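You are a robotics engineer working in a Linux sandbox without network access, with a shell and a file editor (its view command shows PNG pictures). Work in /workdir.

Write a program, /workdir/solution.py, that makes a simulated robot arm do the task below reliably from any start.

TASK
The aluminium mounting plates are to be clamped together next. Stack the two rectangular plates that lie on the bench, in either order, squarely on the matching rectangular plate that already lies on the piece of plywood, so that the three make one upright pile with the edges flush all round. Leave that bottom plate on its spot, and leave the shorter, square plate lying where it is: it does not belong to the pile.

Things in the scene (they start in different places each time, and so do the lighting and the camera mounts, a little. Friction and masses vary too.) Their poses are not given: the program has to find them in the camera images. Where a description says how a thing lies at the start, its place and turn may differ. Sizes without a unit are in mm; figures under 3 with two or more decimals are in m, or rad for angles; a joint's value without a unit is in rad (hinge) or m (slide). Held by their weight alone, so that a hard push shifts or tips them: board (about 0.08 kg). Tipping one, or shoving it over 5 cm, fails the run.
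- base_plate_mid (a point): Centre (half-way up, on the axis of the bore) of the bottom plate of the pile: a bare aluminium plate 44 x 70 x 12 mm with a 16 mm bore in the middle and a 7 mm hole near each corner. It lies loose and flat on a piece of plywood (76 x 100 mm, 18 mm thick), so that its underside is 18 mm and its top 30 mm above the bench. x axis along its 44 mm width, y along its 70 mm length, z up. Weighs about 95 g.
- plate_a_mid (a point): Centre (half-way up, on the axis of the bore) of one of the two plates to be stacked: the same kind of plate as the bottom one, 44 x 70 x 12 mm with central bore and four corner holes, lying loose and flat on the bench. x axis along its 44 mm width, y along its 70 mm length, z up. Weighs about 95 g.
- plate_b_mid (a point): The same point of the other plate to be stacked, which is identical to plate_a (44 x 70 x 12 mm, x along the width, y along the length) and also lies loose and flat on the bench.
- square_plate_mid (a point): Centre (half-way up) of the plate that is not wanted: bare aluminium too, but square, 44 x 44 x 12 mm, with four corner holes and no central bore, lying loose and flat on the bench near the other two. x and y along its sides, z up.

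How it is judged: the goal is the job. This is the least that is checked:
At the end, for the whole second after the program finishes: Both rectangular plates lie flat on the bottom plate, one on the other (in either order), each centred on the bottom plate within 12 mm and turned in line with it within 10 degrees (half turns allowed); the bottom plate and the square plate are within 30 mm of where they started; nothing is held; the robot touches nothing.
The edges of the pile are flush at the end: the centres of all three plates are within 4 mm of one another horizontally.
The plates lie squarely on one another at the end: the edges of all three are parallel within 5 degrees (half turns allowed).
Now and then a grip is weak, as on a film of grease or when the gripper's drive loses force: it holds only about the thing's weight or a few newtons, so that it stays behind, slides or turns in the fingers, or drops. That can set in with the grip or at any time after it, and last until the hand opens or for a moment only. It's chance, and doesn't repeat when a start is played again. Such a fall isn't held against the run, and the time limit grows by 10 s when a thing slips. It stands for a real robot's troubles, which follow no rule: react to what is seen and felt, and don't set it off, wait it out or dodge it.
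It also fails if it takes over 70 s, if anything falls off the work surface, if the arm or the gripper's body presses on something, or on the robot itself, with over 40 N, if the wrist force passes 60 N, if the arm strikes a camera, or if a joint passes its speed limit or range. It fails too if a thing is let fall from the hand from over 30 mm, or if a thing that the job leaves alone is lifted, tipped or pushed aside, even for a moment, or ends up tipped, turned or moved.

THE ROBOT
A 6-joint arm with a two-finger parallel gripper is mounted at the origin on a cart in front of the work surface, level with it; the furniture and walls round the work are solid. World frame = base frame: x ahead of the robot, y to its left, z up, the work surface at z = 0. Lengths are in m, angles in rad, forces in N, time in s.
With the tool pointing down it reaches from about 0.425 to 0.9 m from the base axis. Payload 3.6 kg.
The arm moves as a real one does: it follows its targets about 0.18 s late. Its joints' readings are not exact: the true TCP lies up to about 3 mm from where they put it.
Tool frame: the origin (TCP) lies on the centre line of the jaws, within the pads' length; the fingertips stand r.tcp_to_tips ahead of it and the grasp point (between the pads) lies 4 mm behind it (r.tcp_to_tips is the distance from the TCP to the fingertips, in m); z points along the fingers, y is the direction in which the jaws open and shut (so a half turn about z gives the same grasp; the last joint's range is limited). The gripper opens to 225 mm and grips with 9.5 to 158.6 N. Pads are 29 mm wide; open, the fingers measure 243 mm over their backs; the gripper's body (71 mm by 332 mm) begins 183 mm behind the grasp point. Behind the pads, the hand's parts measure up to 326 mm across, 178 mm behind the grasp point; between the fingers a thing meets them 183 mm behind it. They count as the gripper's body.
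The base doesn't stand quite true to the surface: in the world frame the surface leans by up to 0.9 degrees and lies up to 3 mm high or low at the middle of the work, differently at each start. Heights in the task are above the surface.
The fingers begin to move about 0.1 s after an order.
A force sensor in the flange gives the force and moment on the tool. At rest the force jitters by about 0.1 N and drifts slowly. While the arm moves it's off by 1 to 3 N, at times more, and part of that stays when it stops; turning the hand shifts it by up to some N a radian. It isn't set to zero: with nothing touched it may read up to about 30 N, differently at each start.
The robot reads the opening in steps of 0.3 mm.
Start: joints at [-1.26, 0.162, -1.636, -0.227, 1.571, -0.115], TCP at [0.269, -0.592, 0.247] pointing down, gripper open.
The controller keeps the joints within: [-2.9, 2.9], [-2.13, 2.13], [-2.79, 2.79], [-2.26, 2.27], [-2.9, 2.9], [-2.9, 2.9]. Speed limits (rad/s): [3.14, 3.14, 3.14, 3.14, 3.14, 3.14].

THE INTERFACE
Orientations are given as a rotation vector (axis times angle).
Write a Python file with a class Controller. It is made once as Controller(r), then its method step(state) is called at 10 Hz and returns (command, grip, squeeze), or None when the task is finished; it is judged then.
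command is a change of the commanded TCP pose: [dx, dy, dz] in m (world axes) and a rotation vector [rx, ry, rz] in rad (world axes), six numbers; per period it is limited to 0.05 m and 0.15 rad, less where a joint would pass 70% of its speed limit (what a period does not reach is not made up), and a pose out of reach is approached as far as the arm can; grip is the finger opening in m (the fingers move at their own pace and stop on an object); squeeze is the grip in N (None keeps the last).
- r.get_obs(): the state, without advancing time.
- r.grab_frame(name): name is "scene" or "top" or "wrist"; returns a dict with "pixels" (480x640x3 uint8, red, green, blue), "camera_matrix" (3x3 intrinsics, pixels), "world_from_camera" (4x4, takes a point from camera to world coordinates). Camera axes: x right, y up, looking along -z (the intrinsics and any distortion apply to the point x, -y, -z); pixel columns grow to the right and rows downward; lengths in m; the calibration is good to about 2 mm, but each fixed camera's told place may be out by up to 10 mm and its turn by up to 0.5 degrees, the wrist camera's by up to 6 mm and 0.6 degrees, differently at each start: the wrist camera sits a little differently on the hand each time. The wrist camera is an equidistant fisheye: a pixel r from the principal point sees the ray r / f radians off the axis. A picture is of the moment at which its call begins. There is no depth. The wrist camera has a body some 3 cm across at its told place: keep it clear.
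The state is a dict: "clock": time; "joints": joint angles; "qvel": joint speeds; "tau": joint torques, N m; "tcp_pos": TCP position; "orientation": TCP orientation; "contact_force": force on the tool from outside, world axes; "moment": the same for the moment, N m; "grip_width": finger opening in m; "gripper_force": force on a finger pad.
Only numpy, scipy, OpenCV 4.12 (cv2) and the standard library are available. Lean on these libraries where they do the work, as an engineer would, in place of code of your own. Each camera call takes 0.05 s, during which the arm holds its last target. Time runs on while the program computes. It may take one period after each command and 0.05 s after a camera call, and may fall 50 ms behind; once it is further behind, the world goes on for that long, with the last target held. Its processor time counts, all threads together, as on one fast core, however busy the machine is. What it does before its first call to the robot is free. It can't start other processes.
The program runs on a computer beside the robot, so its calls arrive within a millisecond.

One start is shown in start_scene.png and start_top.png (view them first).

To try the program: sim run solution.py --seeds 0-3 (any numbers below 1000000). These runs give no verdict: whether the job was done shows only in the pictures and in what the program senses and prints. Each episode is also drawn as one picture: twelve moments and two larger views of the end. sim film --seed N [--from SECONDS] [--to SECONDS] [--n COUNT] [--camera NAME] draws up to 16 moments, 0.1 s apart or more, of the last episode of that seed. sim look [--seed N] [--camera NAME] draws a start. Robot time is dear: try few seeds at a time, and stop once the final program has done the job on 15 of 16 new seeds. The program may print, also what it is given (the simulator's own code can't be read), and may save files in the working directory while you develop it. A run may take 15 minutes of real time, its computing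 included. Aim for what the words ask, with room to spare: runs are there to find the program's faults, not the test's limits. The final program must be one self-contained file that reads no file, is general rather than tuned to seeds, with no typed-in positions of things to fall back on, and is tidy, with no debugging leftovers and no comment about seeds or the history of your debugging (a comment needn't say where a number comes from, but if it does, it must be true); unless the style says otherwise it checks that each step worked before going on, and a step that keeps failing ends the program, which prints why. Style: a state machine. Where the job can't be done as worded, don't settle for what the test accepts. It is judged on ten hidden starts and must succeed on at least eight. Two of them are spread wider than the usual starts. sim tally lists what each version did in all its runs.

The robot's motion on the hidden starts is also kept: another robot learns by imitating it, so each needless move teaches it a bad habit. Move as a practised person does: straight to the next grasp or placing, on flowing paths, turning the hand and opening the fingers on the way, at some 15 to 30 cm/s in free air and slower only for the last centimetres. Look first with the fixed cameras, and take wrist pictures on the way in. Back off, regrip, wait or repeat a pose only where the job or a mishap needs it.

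View /workdir/start_scene.png

View /workdir/start_top.png

```bash
cd /workdir; ls -la; sim --help; sim run --help; sim look --help; sim film --help; python3 -c "import cv2,scipy,numpy;print(cv2.__version__,scipy.__version__,numpy.__version__)"; nproc
```

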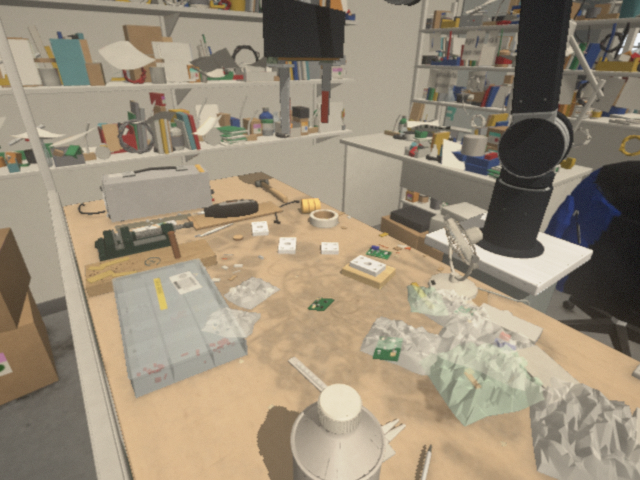

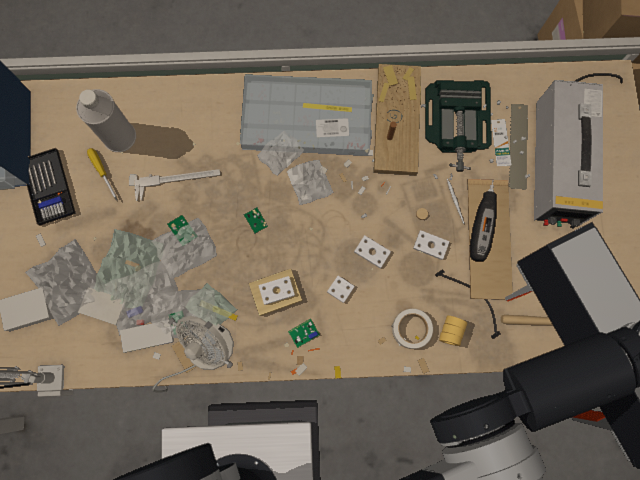

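```text
total 872
drwxr-xr-x  3 agent agent   4096 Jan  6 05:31 .
drwxr-xr-x 23 root  root    4096 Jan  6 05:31 ..
drwxr-xr-x  2 agent agent   4096 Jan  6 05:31 pics
-rw-r--r--  1 agent agent 478949 Jan  1  1970 start_scene.png
-rw-r--r--  1 agent agent 398041 Jan  1  1970 start_top.png
usage: sim [-h] {run,look,film,tally} ...

positional arguments:
  {run,look,film,tally}

options:
  -h, --help            show this help message and exit
usage: sim run [-h] [--seeds SEEDS] [--film] program

positional arguments:
  program

options:
  -h, --help     show this help message and exit
  --seeds SEEDS
  --film
usage: sim look [-h] [--seed SEED] [--camera CAMERA]

options:
  -h, --help       show this help message and exit
  --seed SEED
  --camera CAMERA
usage: sim film [-h] [--seed SEED] [--from START] [--to STOP] [--n N]
                [--camera CAMERA]

options:
  -h, --help       show this help message and exit
  --seed SEED
  --from START
  --to STOP
  --n N
  --camera CAMERA
4.12.0 1.16.1 2.3.5
4
```

```bash
cd /workdir; for s in 1 2 3; do sim look --seed $s --camera top; done; sim look --seed 1 --camera wrist; sim look --seed 1; ls pics; sim tally
```

```text
picture: /workdir/pics/look_1.png
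picture: /workdir/pics/look_2.png
picture: /workdir/pics/look_3.png
picture: /workdir/pics/look_4.png
picture: /workdir/pics/look_5.png
look_1.png
look_2.png
look_3.png
look_4.png
look_5.png
no runs yet
```

View /workdir/pics/look_1.png

View /workdir/pics/look_2.png

View /workdir/pics/look_3.png

View /workdir/pics/look_4.png

View /workdir/pics/look_5.png

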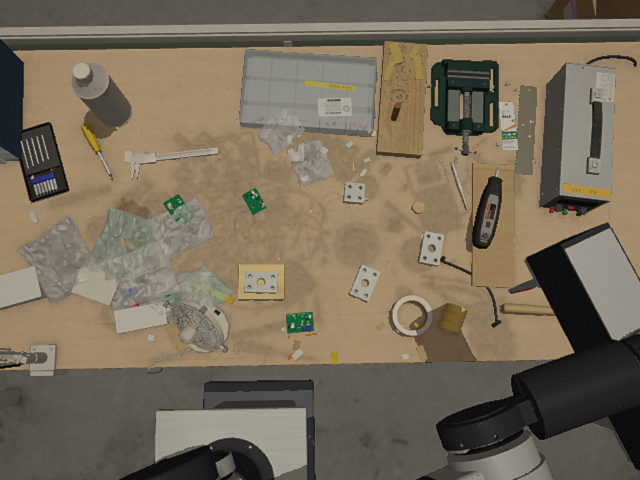

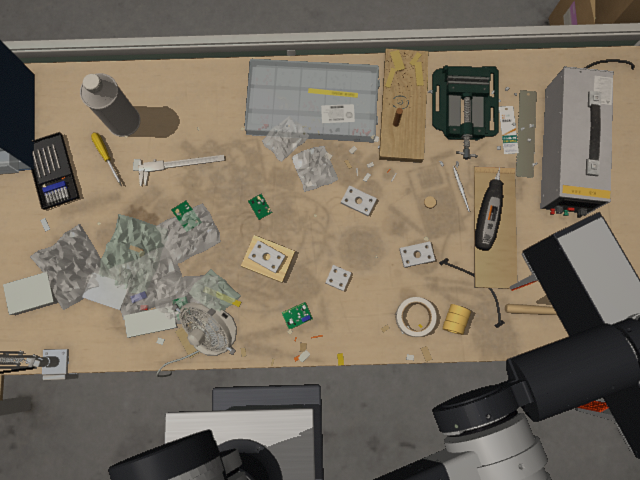

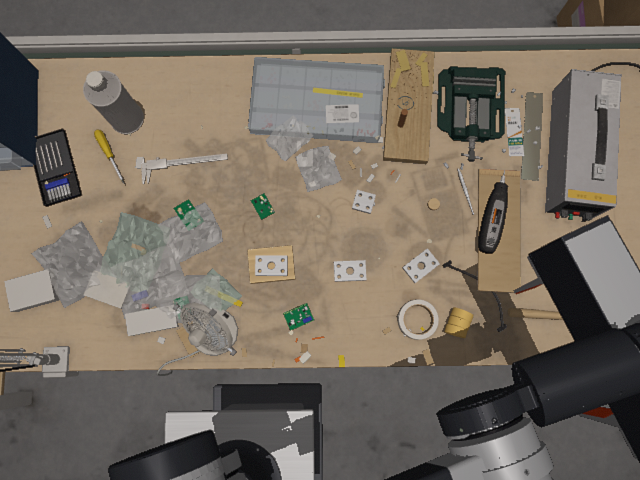

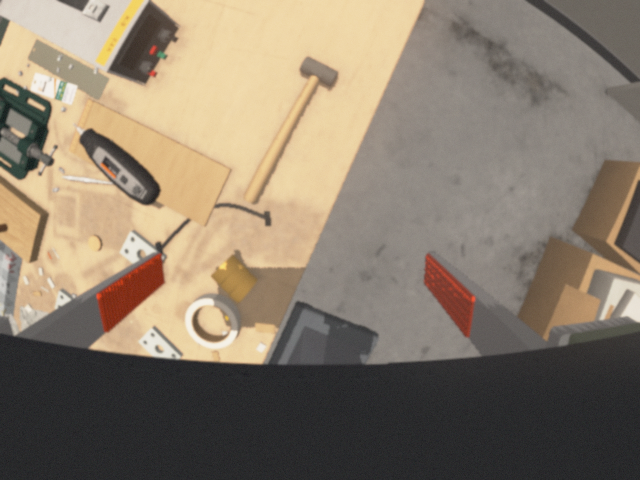

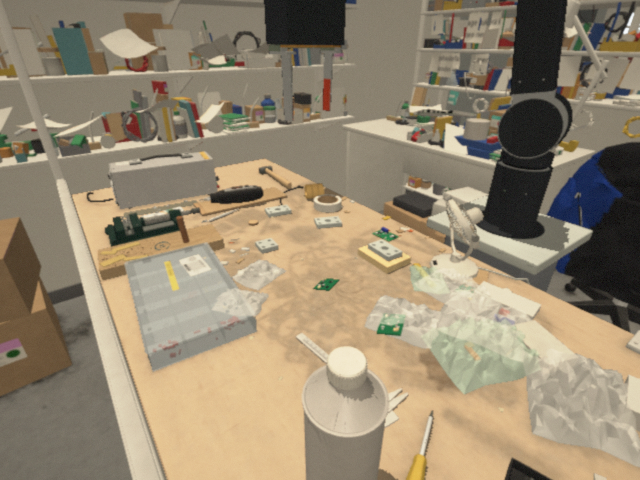

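```bash
cd /workdir; mkdir -p data; cat > probe0.py <<'E'
import numpy as np, pickle, os, time
class Controller:
    def __init__(s,r):
        s.r=r
    def step(s,st):
        d={n:s.r.grab_frame(n) for n in ("top","scene","wrist")}
        d['st']=st; d['tips']=s.r.tcp_to_tips
        k=len([f for f in os.listdir('data') if f.startswith('s0_')])
        pickle.dump(d,open('data/s0_%d_%d.pkl'%(k,int(abs(d['top']['world_from_camera'][0,3])*1e6)),'wb'))
        np.set_printoptions(precision=4,suppress=True)
        if k==0:
            print(st,s.r.tcp_to_tips,[a for a in dir(s.r) if a[0]!='_'])
            for n in ("top","scene","wrist"): print(n,{k:v for k,v in d[n].items() if k!='pixels'})
        return None
E
time sim run probe0.py --seeds 0-1; ls data
```

```text
seed 0: ran (1.45 s)
  peaks (forces smoothed over 0.04 s; joint_speed as a share of its limit): {'wrist_N': 0.29, 'joint_speed': 0.0}
seed 1: ran (1.45 s)
  peaks (forces smoothed over 0.04 s; joint_speed as a share of its limit): {'wrist_N': 0.3, 'joint_speed': 0.0}
  printed:
    {'clock': 0.0, 'joints': array([-1.2603,  0.1619, -1.6363, -0.2264,  1.5708, -0.1153]), 'qvel': array([-0.0004,  0.0004, -0.0014, -0.0005,  0.002 ,  0.0016]), 'tau': array([  0.6161, -59.4583,  45.9584, -11.0858,   0.0682,   0.0055]), 'tcp_pos': array([ 0.2684, -0.5917,  0.246 ]), 'orientation': array([-2.6402,  1.7016,  0.0011]), 'contact_force': array([  1.9915, -12.5613,  -5.7154]), 'moment': array([0.0455, 0.0116, 0.0123]), 'gripper_force': 0.0, 'grip_width': 0.224924} 0.008 ['Unreachable', 'get_obs', 'grab_frame', 'tcp_to_tips']
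    top {'camera_matrix': array([[610.552 ,   0.    , 314.4576],
           [  0.    , 610.552 , 239.532 ],
           [  0.    ,   0.    ,   1.    ]]), 'world_from_camera': array([[-0.0189,  0.9873, -0.1578,  0.2899],
           [-0.9998, -0.0183,  0.0049, -0.1662],
           [ 0.0019,  0.1579,  0.9875,  1.3376],
           [ 0.    ,  0.    ,  0.    ,  1.    ]])}
    scene {'camera_matrix': array([[363.8977,   0.    , 317.0924],
           [  0.    , 363.8977, 240.8156],
           [  0.    ,   0.    ,   1.    ]]), 'world_from_camera': array([[-0.8134, -0.2722,  0.5141,  0.9806],
           [ 0.5816, -0.3952,  0.711 ,  0.4345],
           [ 0.0097,  0.8773,  0.4798,  0.4401],
           [ 0.    ,  0.    ,  0.    ,  1.    ]])}
    wrist {'camera_matrix': array([[371.6483,   0.    , 321.4009],
           [  0.    , 371.6483, 236.8822],
           [  0.    ,   0.    ,   1.    ]]), 'world_from_camera': array([[-0.9104,  0.4037,  0.0903,  0.2838],
           [-0.4136, -0.8891, -0.1959, -0.6825],
           [ 0.0012, -0.2157,  0.9765,  0.5324],
           [ 0.    ,  0.    ,  0.    ,  1.    ]])}
2 run
s0_0_289893.pkl
s0_1_278819.pkl

real	0m2.945s
user	0m0.018s
sys	0m0.007s
```

```bash
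cd /workdir; cat > v0.py <<'E'
import pickle,glob,cv2,numpy as np
from scipy.spatial.transform import Rotation as R
np.set_printoptions(precision=4,suppress=True)
out=[]
for f in sorted(glob.glob('data/s0_*')):
    d=pickle.load(open(f,'rb'))
    st=d['st'];T=np.eye(4);T[:3,:3]=R.from_rotvec(st['orientation']).as_matrix();T[:3,3]=st['tcp_pos']
    print(np.linalg.inv(T)@d['wrist']['world_from_camera'],d['wrist']['camera_matrix'],d['wrist'].keys())
    fr=d['top'];K=fr['camera_matrix'];W=np.linalg.inv(fr['world_from_camera'])
    xs=np.arange(0.85,0.3,-0.001);ys=np.arange(0.2,-0.65,-0.001)
    Y,X=np.meshgrid(ys,xs);P=np.stack([X,Y,0*X+.012],-1)@W[:3,:3].T+W[:3,3]
    u=K[0,0]*P[...,0]/-P[...,2]+K[0,2];v=K[1,1]*P[...,1]/P[...,2]+K[1,2]
    out.append(cv2.remap(fr['pixels'],u.astype('f4'),v.astype('f4'),cv2.INTER_CUBIC))
    w=d['wrist']['pixels']
cv2.imwrite('pics/a.png',np.vstack(out)[...,::-1])
cv2.imwrite('pics/b.png',cv2.resize(w[220:380,70:500],None,fx=3,fy=3,interpolation=cv2.INTER_CUBIC)[...,::-1])
E
python3 v0.py
```

View /workdir/pics/a.png

View /workdir/pics/b.png

```text
[[ 0.0007  0.9766  0.2149  0.0888]
 [ 1.     -0.0004 -0.0014  0.0234]
 [-0.0013  0.2149 -0.9766 -0.2865]
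 [ 0.      0.      0.      1.    ]] [[371.6483   0.     321.4009]
 [  0.     371.6483 236.8822]
 [  0.       0.       1.    ]] dict_keys(['pixels', 'camera_matrix', 'world_from_camera'])
[[ 0.0006  0.9766  0.2149  0.0888]
 [ 1.     -0.0003 -0.0014  0.0234]
 [-0.0013  0.2149 -0.9766 -0.2864]
 [ 0.      0.      0.      1.    ]] [[371.6483   0.     321.4009]
 [  0.     371.6483 236.8822]
 [  0.       0.       1.    ]] dict_keys(['pixels', 'camera_matrix', 'world_from_camera'])
```

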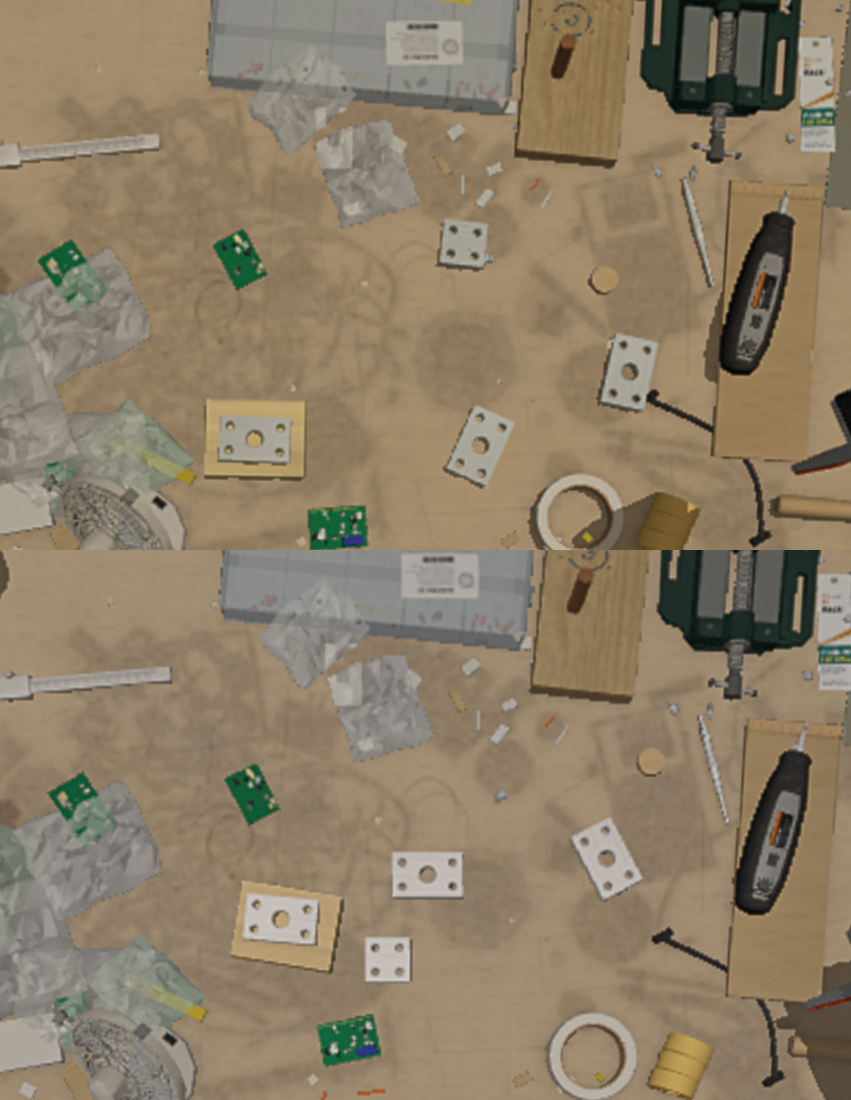

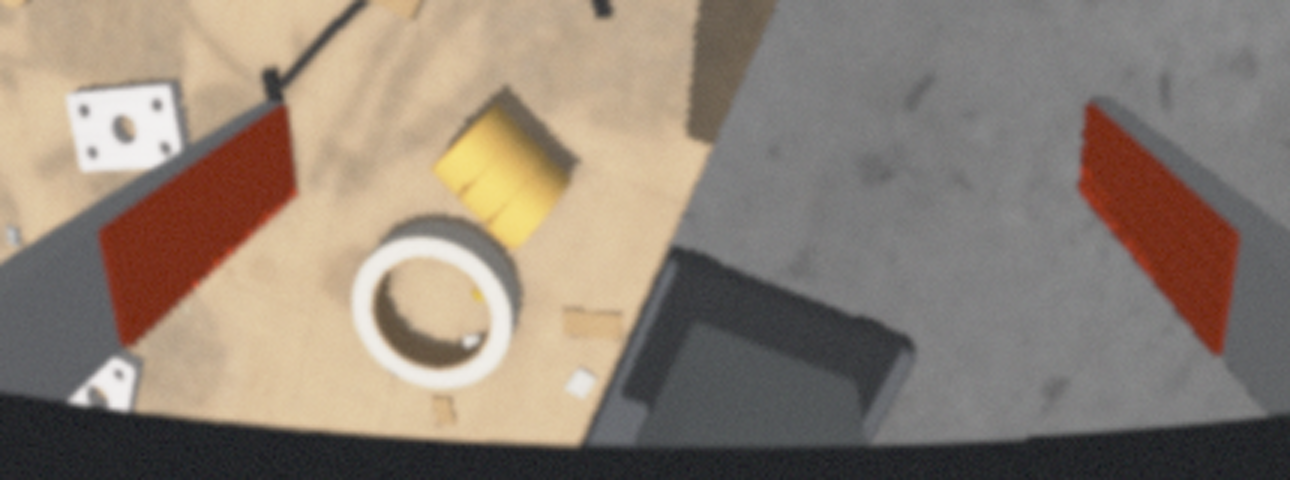

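```bash
cd /workdir; mkdir -p looks; for s in $(seq 10 49); do p=$(sim look --seed $s --camera top | awk '{print $2}'); mv $p looks/top_$s.png; done
python3 - <<'E'
import cv2,numpy as np,pickle,glob
for f in sorted(glob.glob('data/s0_*')):
    d=pickle.load(open(f,'rb'));print(d['top']['camera_matrix'],d['top']['world_from_camera'])
for k in range(2):
    ims=[cv2.imread(f'looks/top_{s}.png')[140:370,190:510] for s in range(10+20*k,30+20*k)]
    cv2.imwrite(f'pics/m{k}.png',np.vstack([np.hstack(ims[i*5:i*5+5]) for i in range(4)]))
E
```

View /workdir/pics/m0.png

View /workdir/pics/m1.png

```text
[[610.55197897   0.         314.45761913]
 [  0.         610.55197897 239.53202032]
 [  0.           0.           1.        ]] [[-0.01887923  0.98728922 -0.15780868  0.2898938 ]
 [-0.9998199  -0.0183368   0.00489264 -0.16624504]
 [ 0.00193674  0.15787263  0.98745759  1.33758827]
 [ 0.          0.          0.          1.        ]]
[[610.55197897   0.         314.45761913]
 [  0.         610.55197897 239.53202032]
 [  0.           0.           1.        ]] [[-2.71689971e-04  9.81089629e-01 -1.93553779e-01  2.78819638e-01]
 [-9.99980700e-01 -1.46792568e-03 -6.03698845e-03 -1.69392503e-01]
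 [-6.20694933e-03  1.93548403e-01  9.81071093e-01  1.34525332e+00]
 [ 0.00000000e+00  0.00000000e+00  0.00000000e+00  1.00000000e+00]]
```

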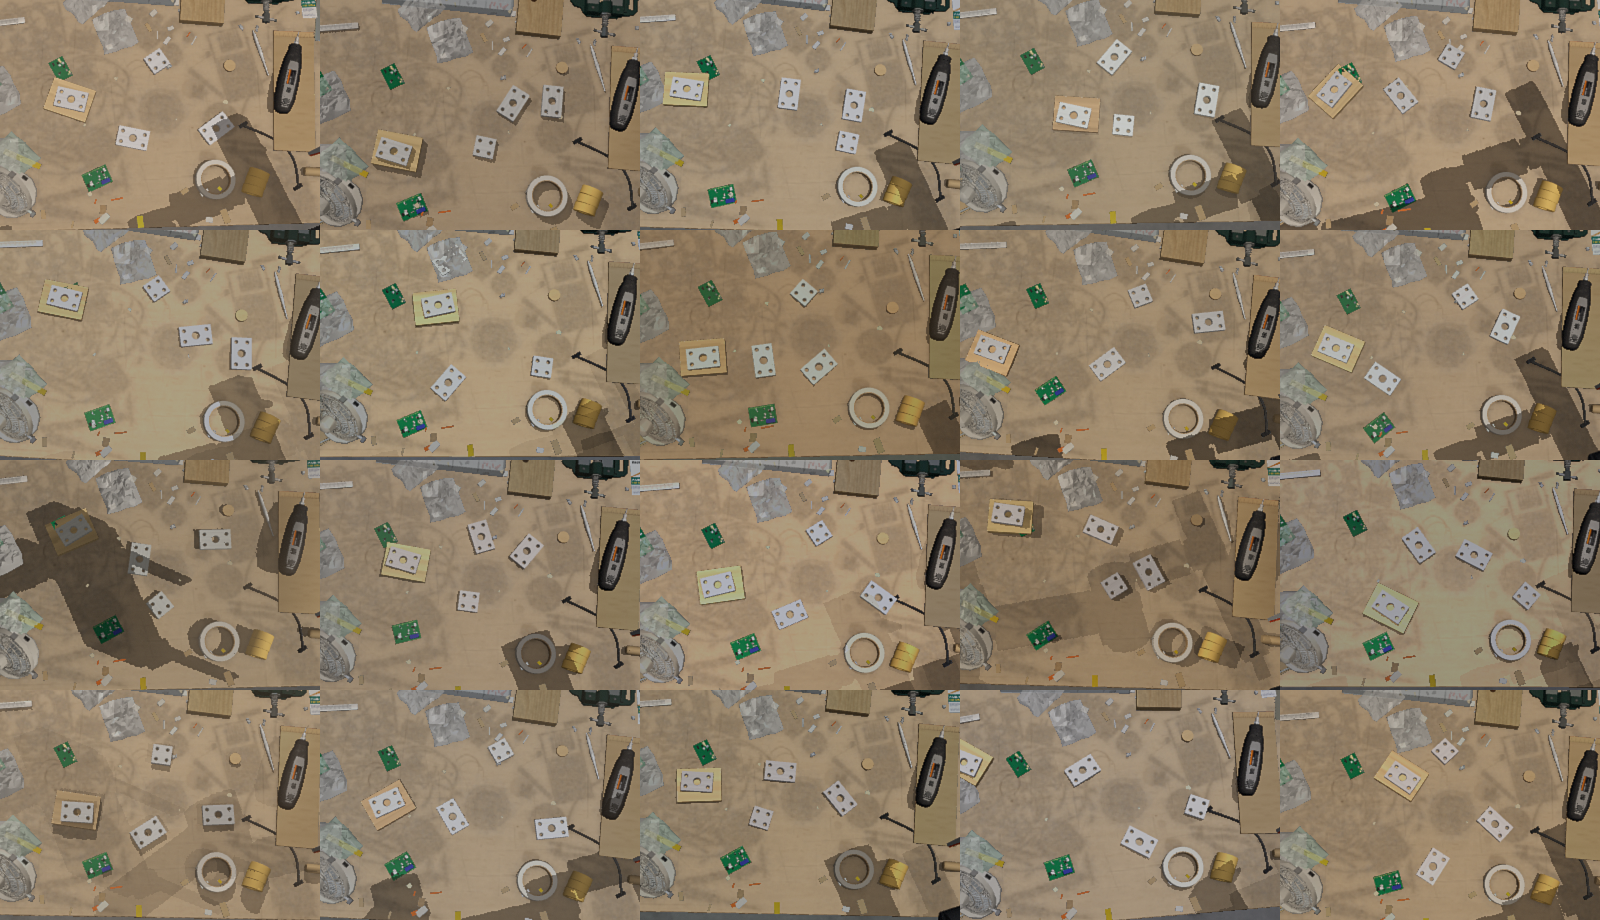

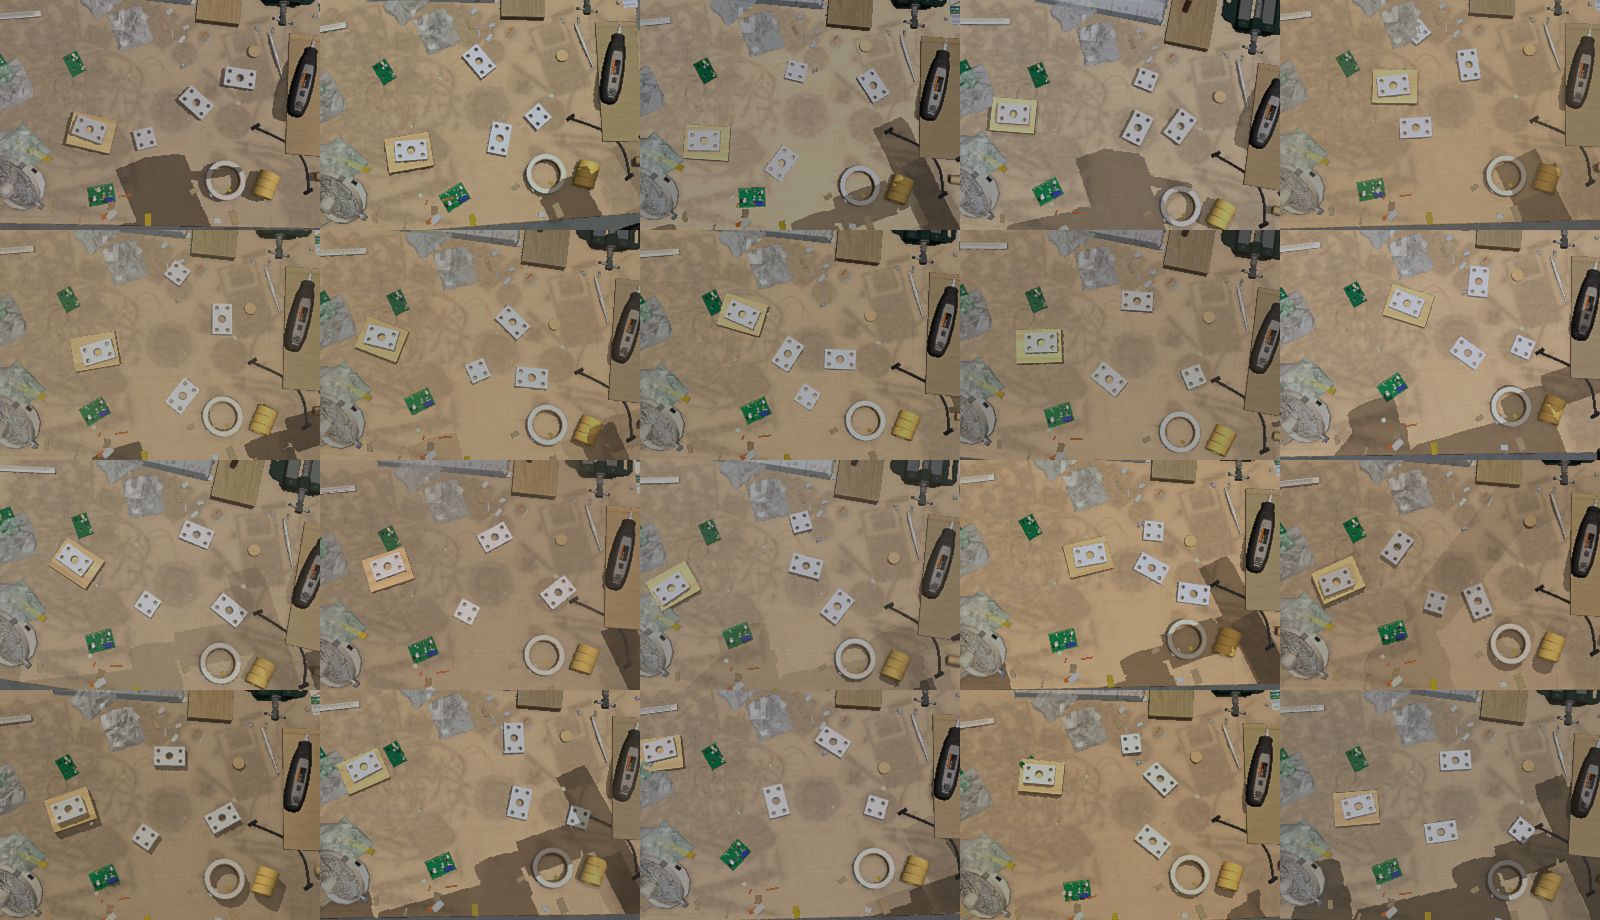

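```bash
cd /workdir; cat > det.py <<'E'
import cv2,numpy as np
from scipy.spatial.transform import Rotation as Rot
cv2.setNumThreads(1)
RES=.002
def rz(a): return Rot.from_rotvec([0,0,a]).as_matrix()
def project(fr,P,fish=False):
    T=fr['world_from_camera'];K=fr['camera_matrix']
    c=(P-T[:3,3])@T[:3,:3]*[1,-1,-1]
    if fish:
        r=np.hypot(c[...,0],c[...,1])+1e-12
        s=np.arctan2(r,c[...,2])/r
    else: s=1/c[...,2]
    return np.stack([c[...,0]*s*K[0,0]+K[0,2],c[...,1]*s*K[1,1]+K[1,2]],-1)
def template(L,bore,m=.004):
    nx=int(round((.022+m)/RES));ny=int(round((L/2+m)/RES));S=5
    x=(np.arange((2*nx+1)*S)-((2*nx+1)*S-1)/2)*RES/S;y=(np.arange((2*ny+1)*S)-((2*ny+1)*S-1)/2)*RES/S
    X,Y=np.meshgrid(abs(x),abs(y))
    t=(X<.022)&(Y<L/2)&(np.hypot(X-.013,Y-(L/2-.009))>.0035)&(np.hypot(X,Y)>=bore)
    t=cv2.resize(t.astype('f4'),None,fx=1/S,fy=1/S,interpolation=cv2.INTER_AREA)
    return cv2.GaussianBlur(t,(0,0),.7)
TP=[template(.07,.008),template(.044,0)]
def search(fr,c,half,z,mode):
    n=int(half/RES);g=np.arange(-n,n+1)*RES
    X,Y=np.meshgrid(g,g);P=np.stack([X+c[0],Y+c[1],0*X+z],-1)
    uv=project(fr,P).astype('f4')
    im=np.log(cv2.remap(fr['pixels'],uv,None,cv2.INTER_LINEAR).astype('f4')+5)
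    F={0:im[...,2],1:im[...,2]-im[...,0],2:im[...,2]-.75*im[...,0],3:im[...,2]-.5*im[...,0]}[mode]
    out=[[],[]]
    for a in np.arange(0,np.pi,np.pi/24):
        M=cv2.getRotationMatrix2D((n,n),np.degrees(a),1)
        Fr=cv2.warpAffine(F,M,F.shape,borderMode=cv2.BORDER_REPLICATE)
        for k,t in enumerate(TP):
            if k and a>np.pi/2: continue
            s=cv2.matchTemplate(Fr,t,cv2.TM_CCOEFF_NORMED)
            j,i=np.nonzero((s>.35)&(s==cv2.dilate(s,np.ones((9,9)))))
            for jj,ii in zip(j,i):
                p=rz(a)[:2,:2]@[(ii+t.shape[1]//2-n)*RES,(jj+t.shape[0]//2-n)*RES]+c
                out[k].append((s[jj,ii],p,a))
    res=[]
    for o in out:
        keep=[]
        for h in sorted(o,key=lambda h:-h[0]):
            if all(np.linalg.norm(h[1]-q[1])>.035 for q in keep): keep.append(h)
            if len(keep)>5:break
        res.append(keep)
    return res
if __name__=='__main__':
    import pickle,glob,time
    fr=pickle.load(open(sorted(glob.glob('data/s0_*'))[1],'rb'))['top']
    for s in range(10,50):
        fr['pixels']=cv2.imread(f'looks/top_{s}.png')[...,::-1].copy()
        line=f'{s} '
        for mode in (0,1,2,3):
            t=time.time();r=search(fr,np.array([.58,-.17]),.42,.015,mode);t=time.time()-t
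            sq=[h for h in r[1] if all(np.linalg.norm(h[1]-q[1])>.04 for q in r[0][:3])]
            line+=' | '+' '.join('%.2f'%h[0] for h in r[0][2:4])+' s '+' '.join('%.2f'%h[0] for h in sq[:2])
        print(line,'%.2f'%t)
E
python3 det.py
```

```text
10  | 0.69 0.64 s 0.88 0.71 | 0.92 0.57 s 0.88 0.63 | 0.90 0.59 s 0.90 0.67 | 0.82 0.61 s 0.90 0.70 0.12
11  | 0.83 0.64 s 0.85 0.74 | 0.90 0.59 s 0.90 0.63 | 0.89 0.66 s 0.91 0.71 | 0.88 0.66 s 0.89 0.73 0.12
12  | 0.88 0.64 s 0.90 0.73 | 0.93 0.57 s 0.93 0.63 | 0.94 0.63 s 0.92 0.68 | 0.93 0.64 s 0.92 0.71 0.12
13  | 0.87 0.61 s 0.93 0.70 | 0.88 0.60 s 0.92 0.70 | 0.90 0.61 s 0.94 0.68 | 0.89 0.61 s 0.94 0.68 0.12
14  | 0.85 0.63 s 0.87 0.72 | 0.86 0.58 s 0.90 0.63 | 0.90 0.58 s 0.91 0.67 | 0.90 0.63 s 0.89 0.71 0.12
15  | 0.81 0.64 s 0.83 0.73 | 0.91 0.72 s 0.92 0.74 | 0.91 0.66 s 0.92 0.69 | 0.88 0.65 s 0.89 0.71 0.12
16  | 0.63 0.62 s 0.84 0.74 | 0.78 0.57 s 0.95 0.63 | 0.60 0.58 s 0.93 0.68 | 0.62 0.60 s 0.90 0.71 0.11
17  | 0.89 0.61 s 0.83 0.72 | 0.90 0.69 s 0.90 0.75 | 0.89 0.57 s 0.89 0.66 | 0.90 0.60 s 0.88 0.71 0.11
18  | 0.87 0.65 s 0.89 0.74 | 0.94 0.62 s 0.94 0.64 | 0.93 0.60 s 0.96 0.68 | 0.91 0.63 s 0.94 0.71 0.11
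19  | 0.90 0.63 s 0.88 0.72 | 0.91 0.60 s 0.90 0.62 | 0.92 0.61 s 0.92 0.66 | 0.92 0.62 s 0.91 0.69 0.11
20  | 0.63 0.60 s 0.78 0.68 | 0.91 0.56 s 0.94 0.62 | 0.84 0.64 s 0.92 0.65 | 0.71 0.61 s 0.87 0.68 0.11
21  | 0.79 0.64 s 0.86 0.71 | 0.92 0.61 s 0.95 0.66 | 0.89 0.59 s 0.94 0.68 | 0.85 0.62 s 0.91 0.70 0.12
22  | 0.84 0.64 s 0.89 0.72 | 0.92 0.78 s 0.92 0.74 | 0.93 0.61 s 0.92 0.70 | 0.91 0.62 s 0.92 0.71 0.12
23  | 0.86 0.66 s 0.86 0.73 | 0.92 0.64 s 0.93 0.69 | 0.92 0.61 s 0.92 0.68 | 0.90 0.65 s 0.89 0.72 0.11
24  | 0.79 0.63 s 0.83 0.73 | 0.88 0.74 s 0.92 0.71 | 0.87 0.61 s 0.91 0.69 | 0.84 0.61 s 0.88 0.71 0.12
25  | 0.84 0.66 s 0.85 0.73 | 0.91 0.59 s 0.92 0.62 | 0.91 0.64 s 0.94 0.69 | 0.89 0.64 s 0.91 0.72 0.12
26  | 0.87 0.65 s 0.90 0.73 | 0.93 0.63 s 0.88 0.72 | 0.92 0.64 s 0.90 0.66 | 0.91 0.62 s 0.91 0.71 0.12
27  | 0.77 0.65 s 0.84 0.71 | 0.90 0.57 s 0.94 0.61 | 0.90 0.60 s 0.94 0.67 | 0.86 0.65 s 0.91 0.69 0.12
28  | 0.84 0.65 s 0.81 0.74 | 0.91 0.59 s 0.87 0.62 | 0.91 0.56 s 0.91 0.66 | 0.90 0.61 s 0.87 0.71 0.11
29  | 0.90 0.63 s 0.92 0.72 | 0.91 0.58 s 0.94 0.63 | 0.93 0.62 s 0.94 0.69 | 0.93 0.62 s 0.94 0.71 0.11
30  | 0.81 0.64 s 0.81 0.70 | 0.92 0.59 s 0.95 0.63 | 0.93 0.57 s 0.93 0.66 | 0.89 0.64 s 0.89 0.69 0.11
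31  | 0.83 0.63 s 0.82 0.72 | 0.91 0.78 s 0.91 0.73 | 0.91 0.59 s 0.92 0.66 | 0.89 0.61 s 0.89 0.69 0.12
32  | 0.85 0.64 s 0.85 0.72 | 0.93 0.59 s 0.95 0.64 | 0.92 0.61 s 0.95 0.68 | 0.91 0.63 s 0.92 0.71 0.12
33  | 0.81 0.63 s 0.85 0.71 | 0.88 0.58 s 0.93 0.63 | 0.87 0.57 s 0.95 0.66 | 0.86 0.60 s 0.91 0.69 0.11
34  | 0.87 0.61 s 0.73 0.70 | 0.90 0.71 s 0.75 0.72 | 0.90 0.58 s 0.74 0.65 | 0.90 0.58 s 0.75 0.68 0.12
35  | 0.89 0.64 s 0.89 0.72 | 0.92 0.60 s 0.87 0.64 | 0.94 0.60 s 0.91 0.67 | 0.93 0.61 s 0.91 0.71 0.11
36  | 0.88 0.66 s 0.90 0.73 | 0.93 0.76 s 0.94 0.75 | 0.93 0.64 s 0.93 0.72 | 0.92 0.64 s 0.92 0.71 0.11
37  | 0.89 0.64 s 0.90 0.73 | 0.92 0.73 s 0.94 0.69 | 0.93 0.61 s 0.94 0.71 | 0.92 0.63 s 0.93 0.73 0.11
38  | 0.80 0.64 s 0.90 0.74 | 0.91 0.75 s 0.94 0.75 | 0.90 0.59 s 0.94 0.66 | 0.88 0.60 s 0.93 0.70 0.12
39  | 0.92 0.62 s 0.92 0.73 | 0.93 0.77 s 0.93 0.75 | 0.93 0.61 s 0.94 0.68 | 0.93 0.61 s 0.94 0.71 0.12
40  | 0.88 0.64 s 0.90 0.73 | 0.92 0.60 s 0.93 0.64 | 0.92 0.59 s 0.93 0.66 | 0.92 0.63 s 0.93 0.72 0.12
41  | 0.89 0.64 s 0.92 0.74 | 0.92 0.57 s 0.92 0.62 | 0.93 0.62 s 0.93 0.71 | 0.93 0.63 s 0.93 0.72 0.11
42  | 0.80 0.67 s 0.87 0.74 | 0.90 0.73 s 0.94 0.75 | 0.88 0.63 s 0.94 0.68 | 0.85 0.64 s 0.92 0.71 0.11
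43  | 0.86 0.62 s 0.89 0.70 | 0.93 0.76 s 0.92 0.76 | 0.93 0.57 s 0.94 0.69 | 0.92 0.59 s 0.93 0.68 0.11
44  | 0.84 0.62 s 0.81 0.72 | 0.92 0.58 s 0.93 0.62 | 0.91 0.56 s 0.90 0.69 | 0.89 0.60 s 0.88 0.71 0.12
45  | 0.86 0.64 s 0.84 0.71 | 0.92 0.61 s 0.94 0.63 | 0.92 0.57 s 0.92 0.68 | 0.90 0.61 s 0.89 0.71 0.11
46  | 0.84 0.63 s 0.80 0.73 | 0.87 0.77 s 0.88 0.75 | 0.87 0.60 s 0.86 0.72 | 0.88 0.61 s 0.83 0.74 0.11
47  | 0.82 0.62 s 0.88 0.72 | 0.82 0.56 s 0.91 0.63 | 0.85 0.57 s 0.92 0.69 | 0.85 0.60 s 0.91 0.72 0.11
48  | 0.82 0.63 s 0.89 0.72 | 0.87 0.74 s 0.91 0.74 | 0.89 0.59 s 0.91 0.66 | 0.88 0.61 s 0.91 0.69 0.11
49  | 0.87 0.64 s 0.86 0.73 | 0.91 0.60 s 0.93 0.64 | 0.91 0.64 s 0.93 0.70 | 0.90 0.64 s 0.91 0.72 0.11
```

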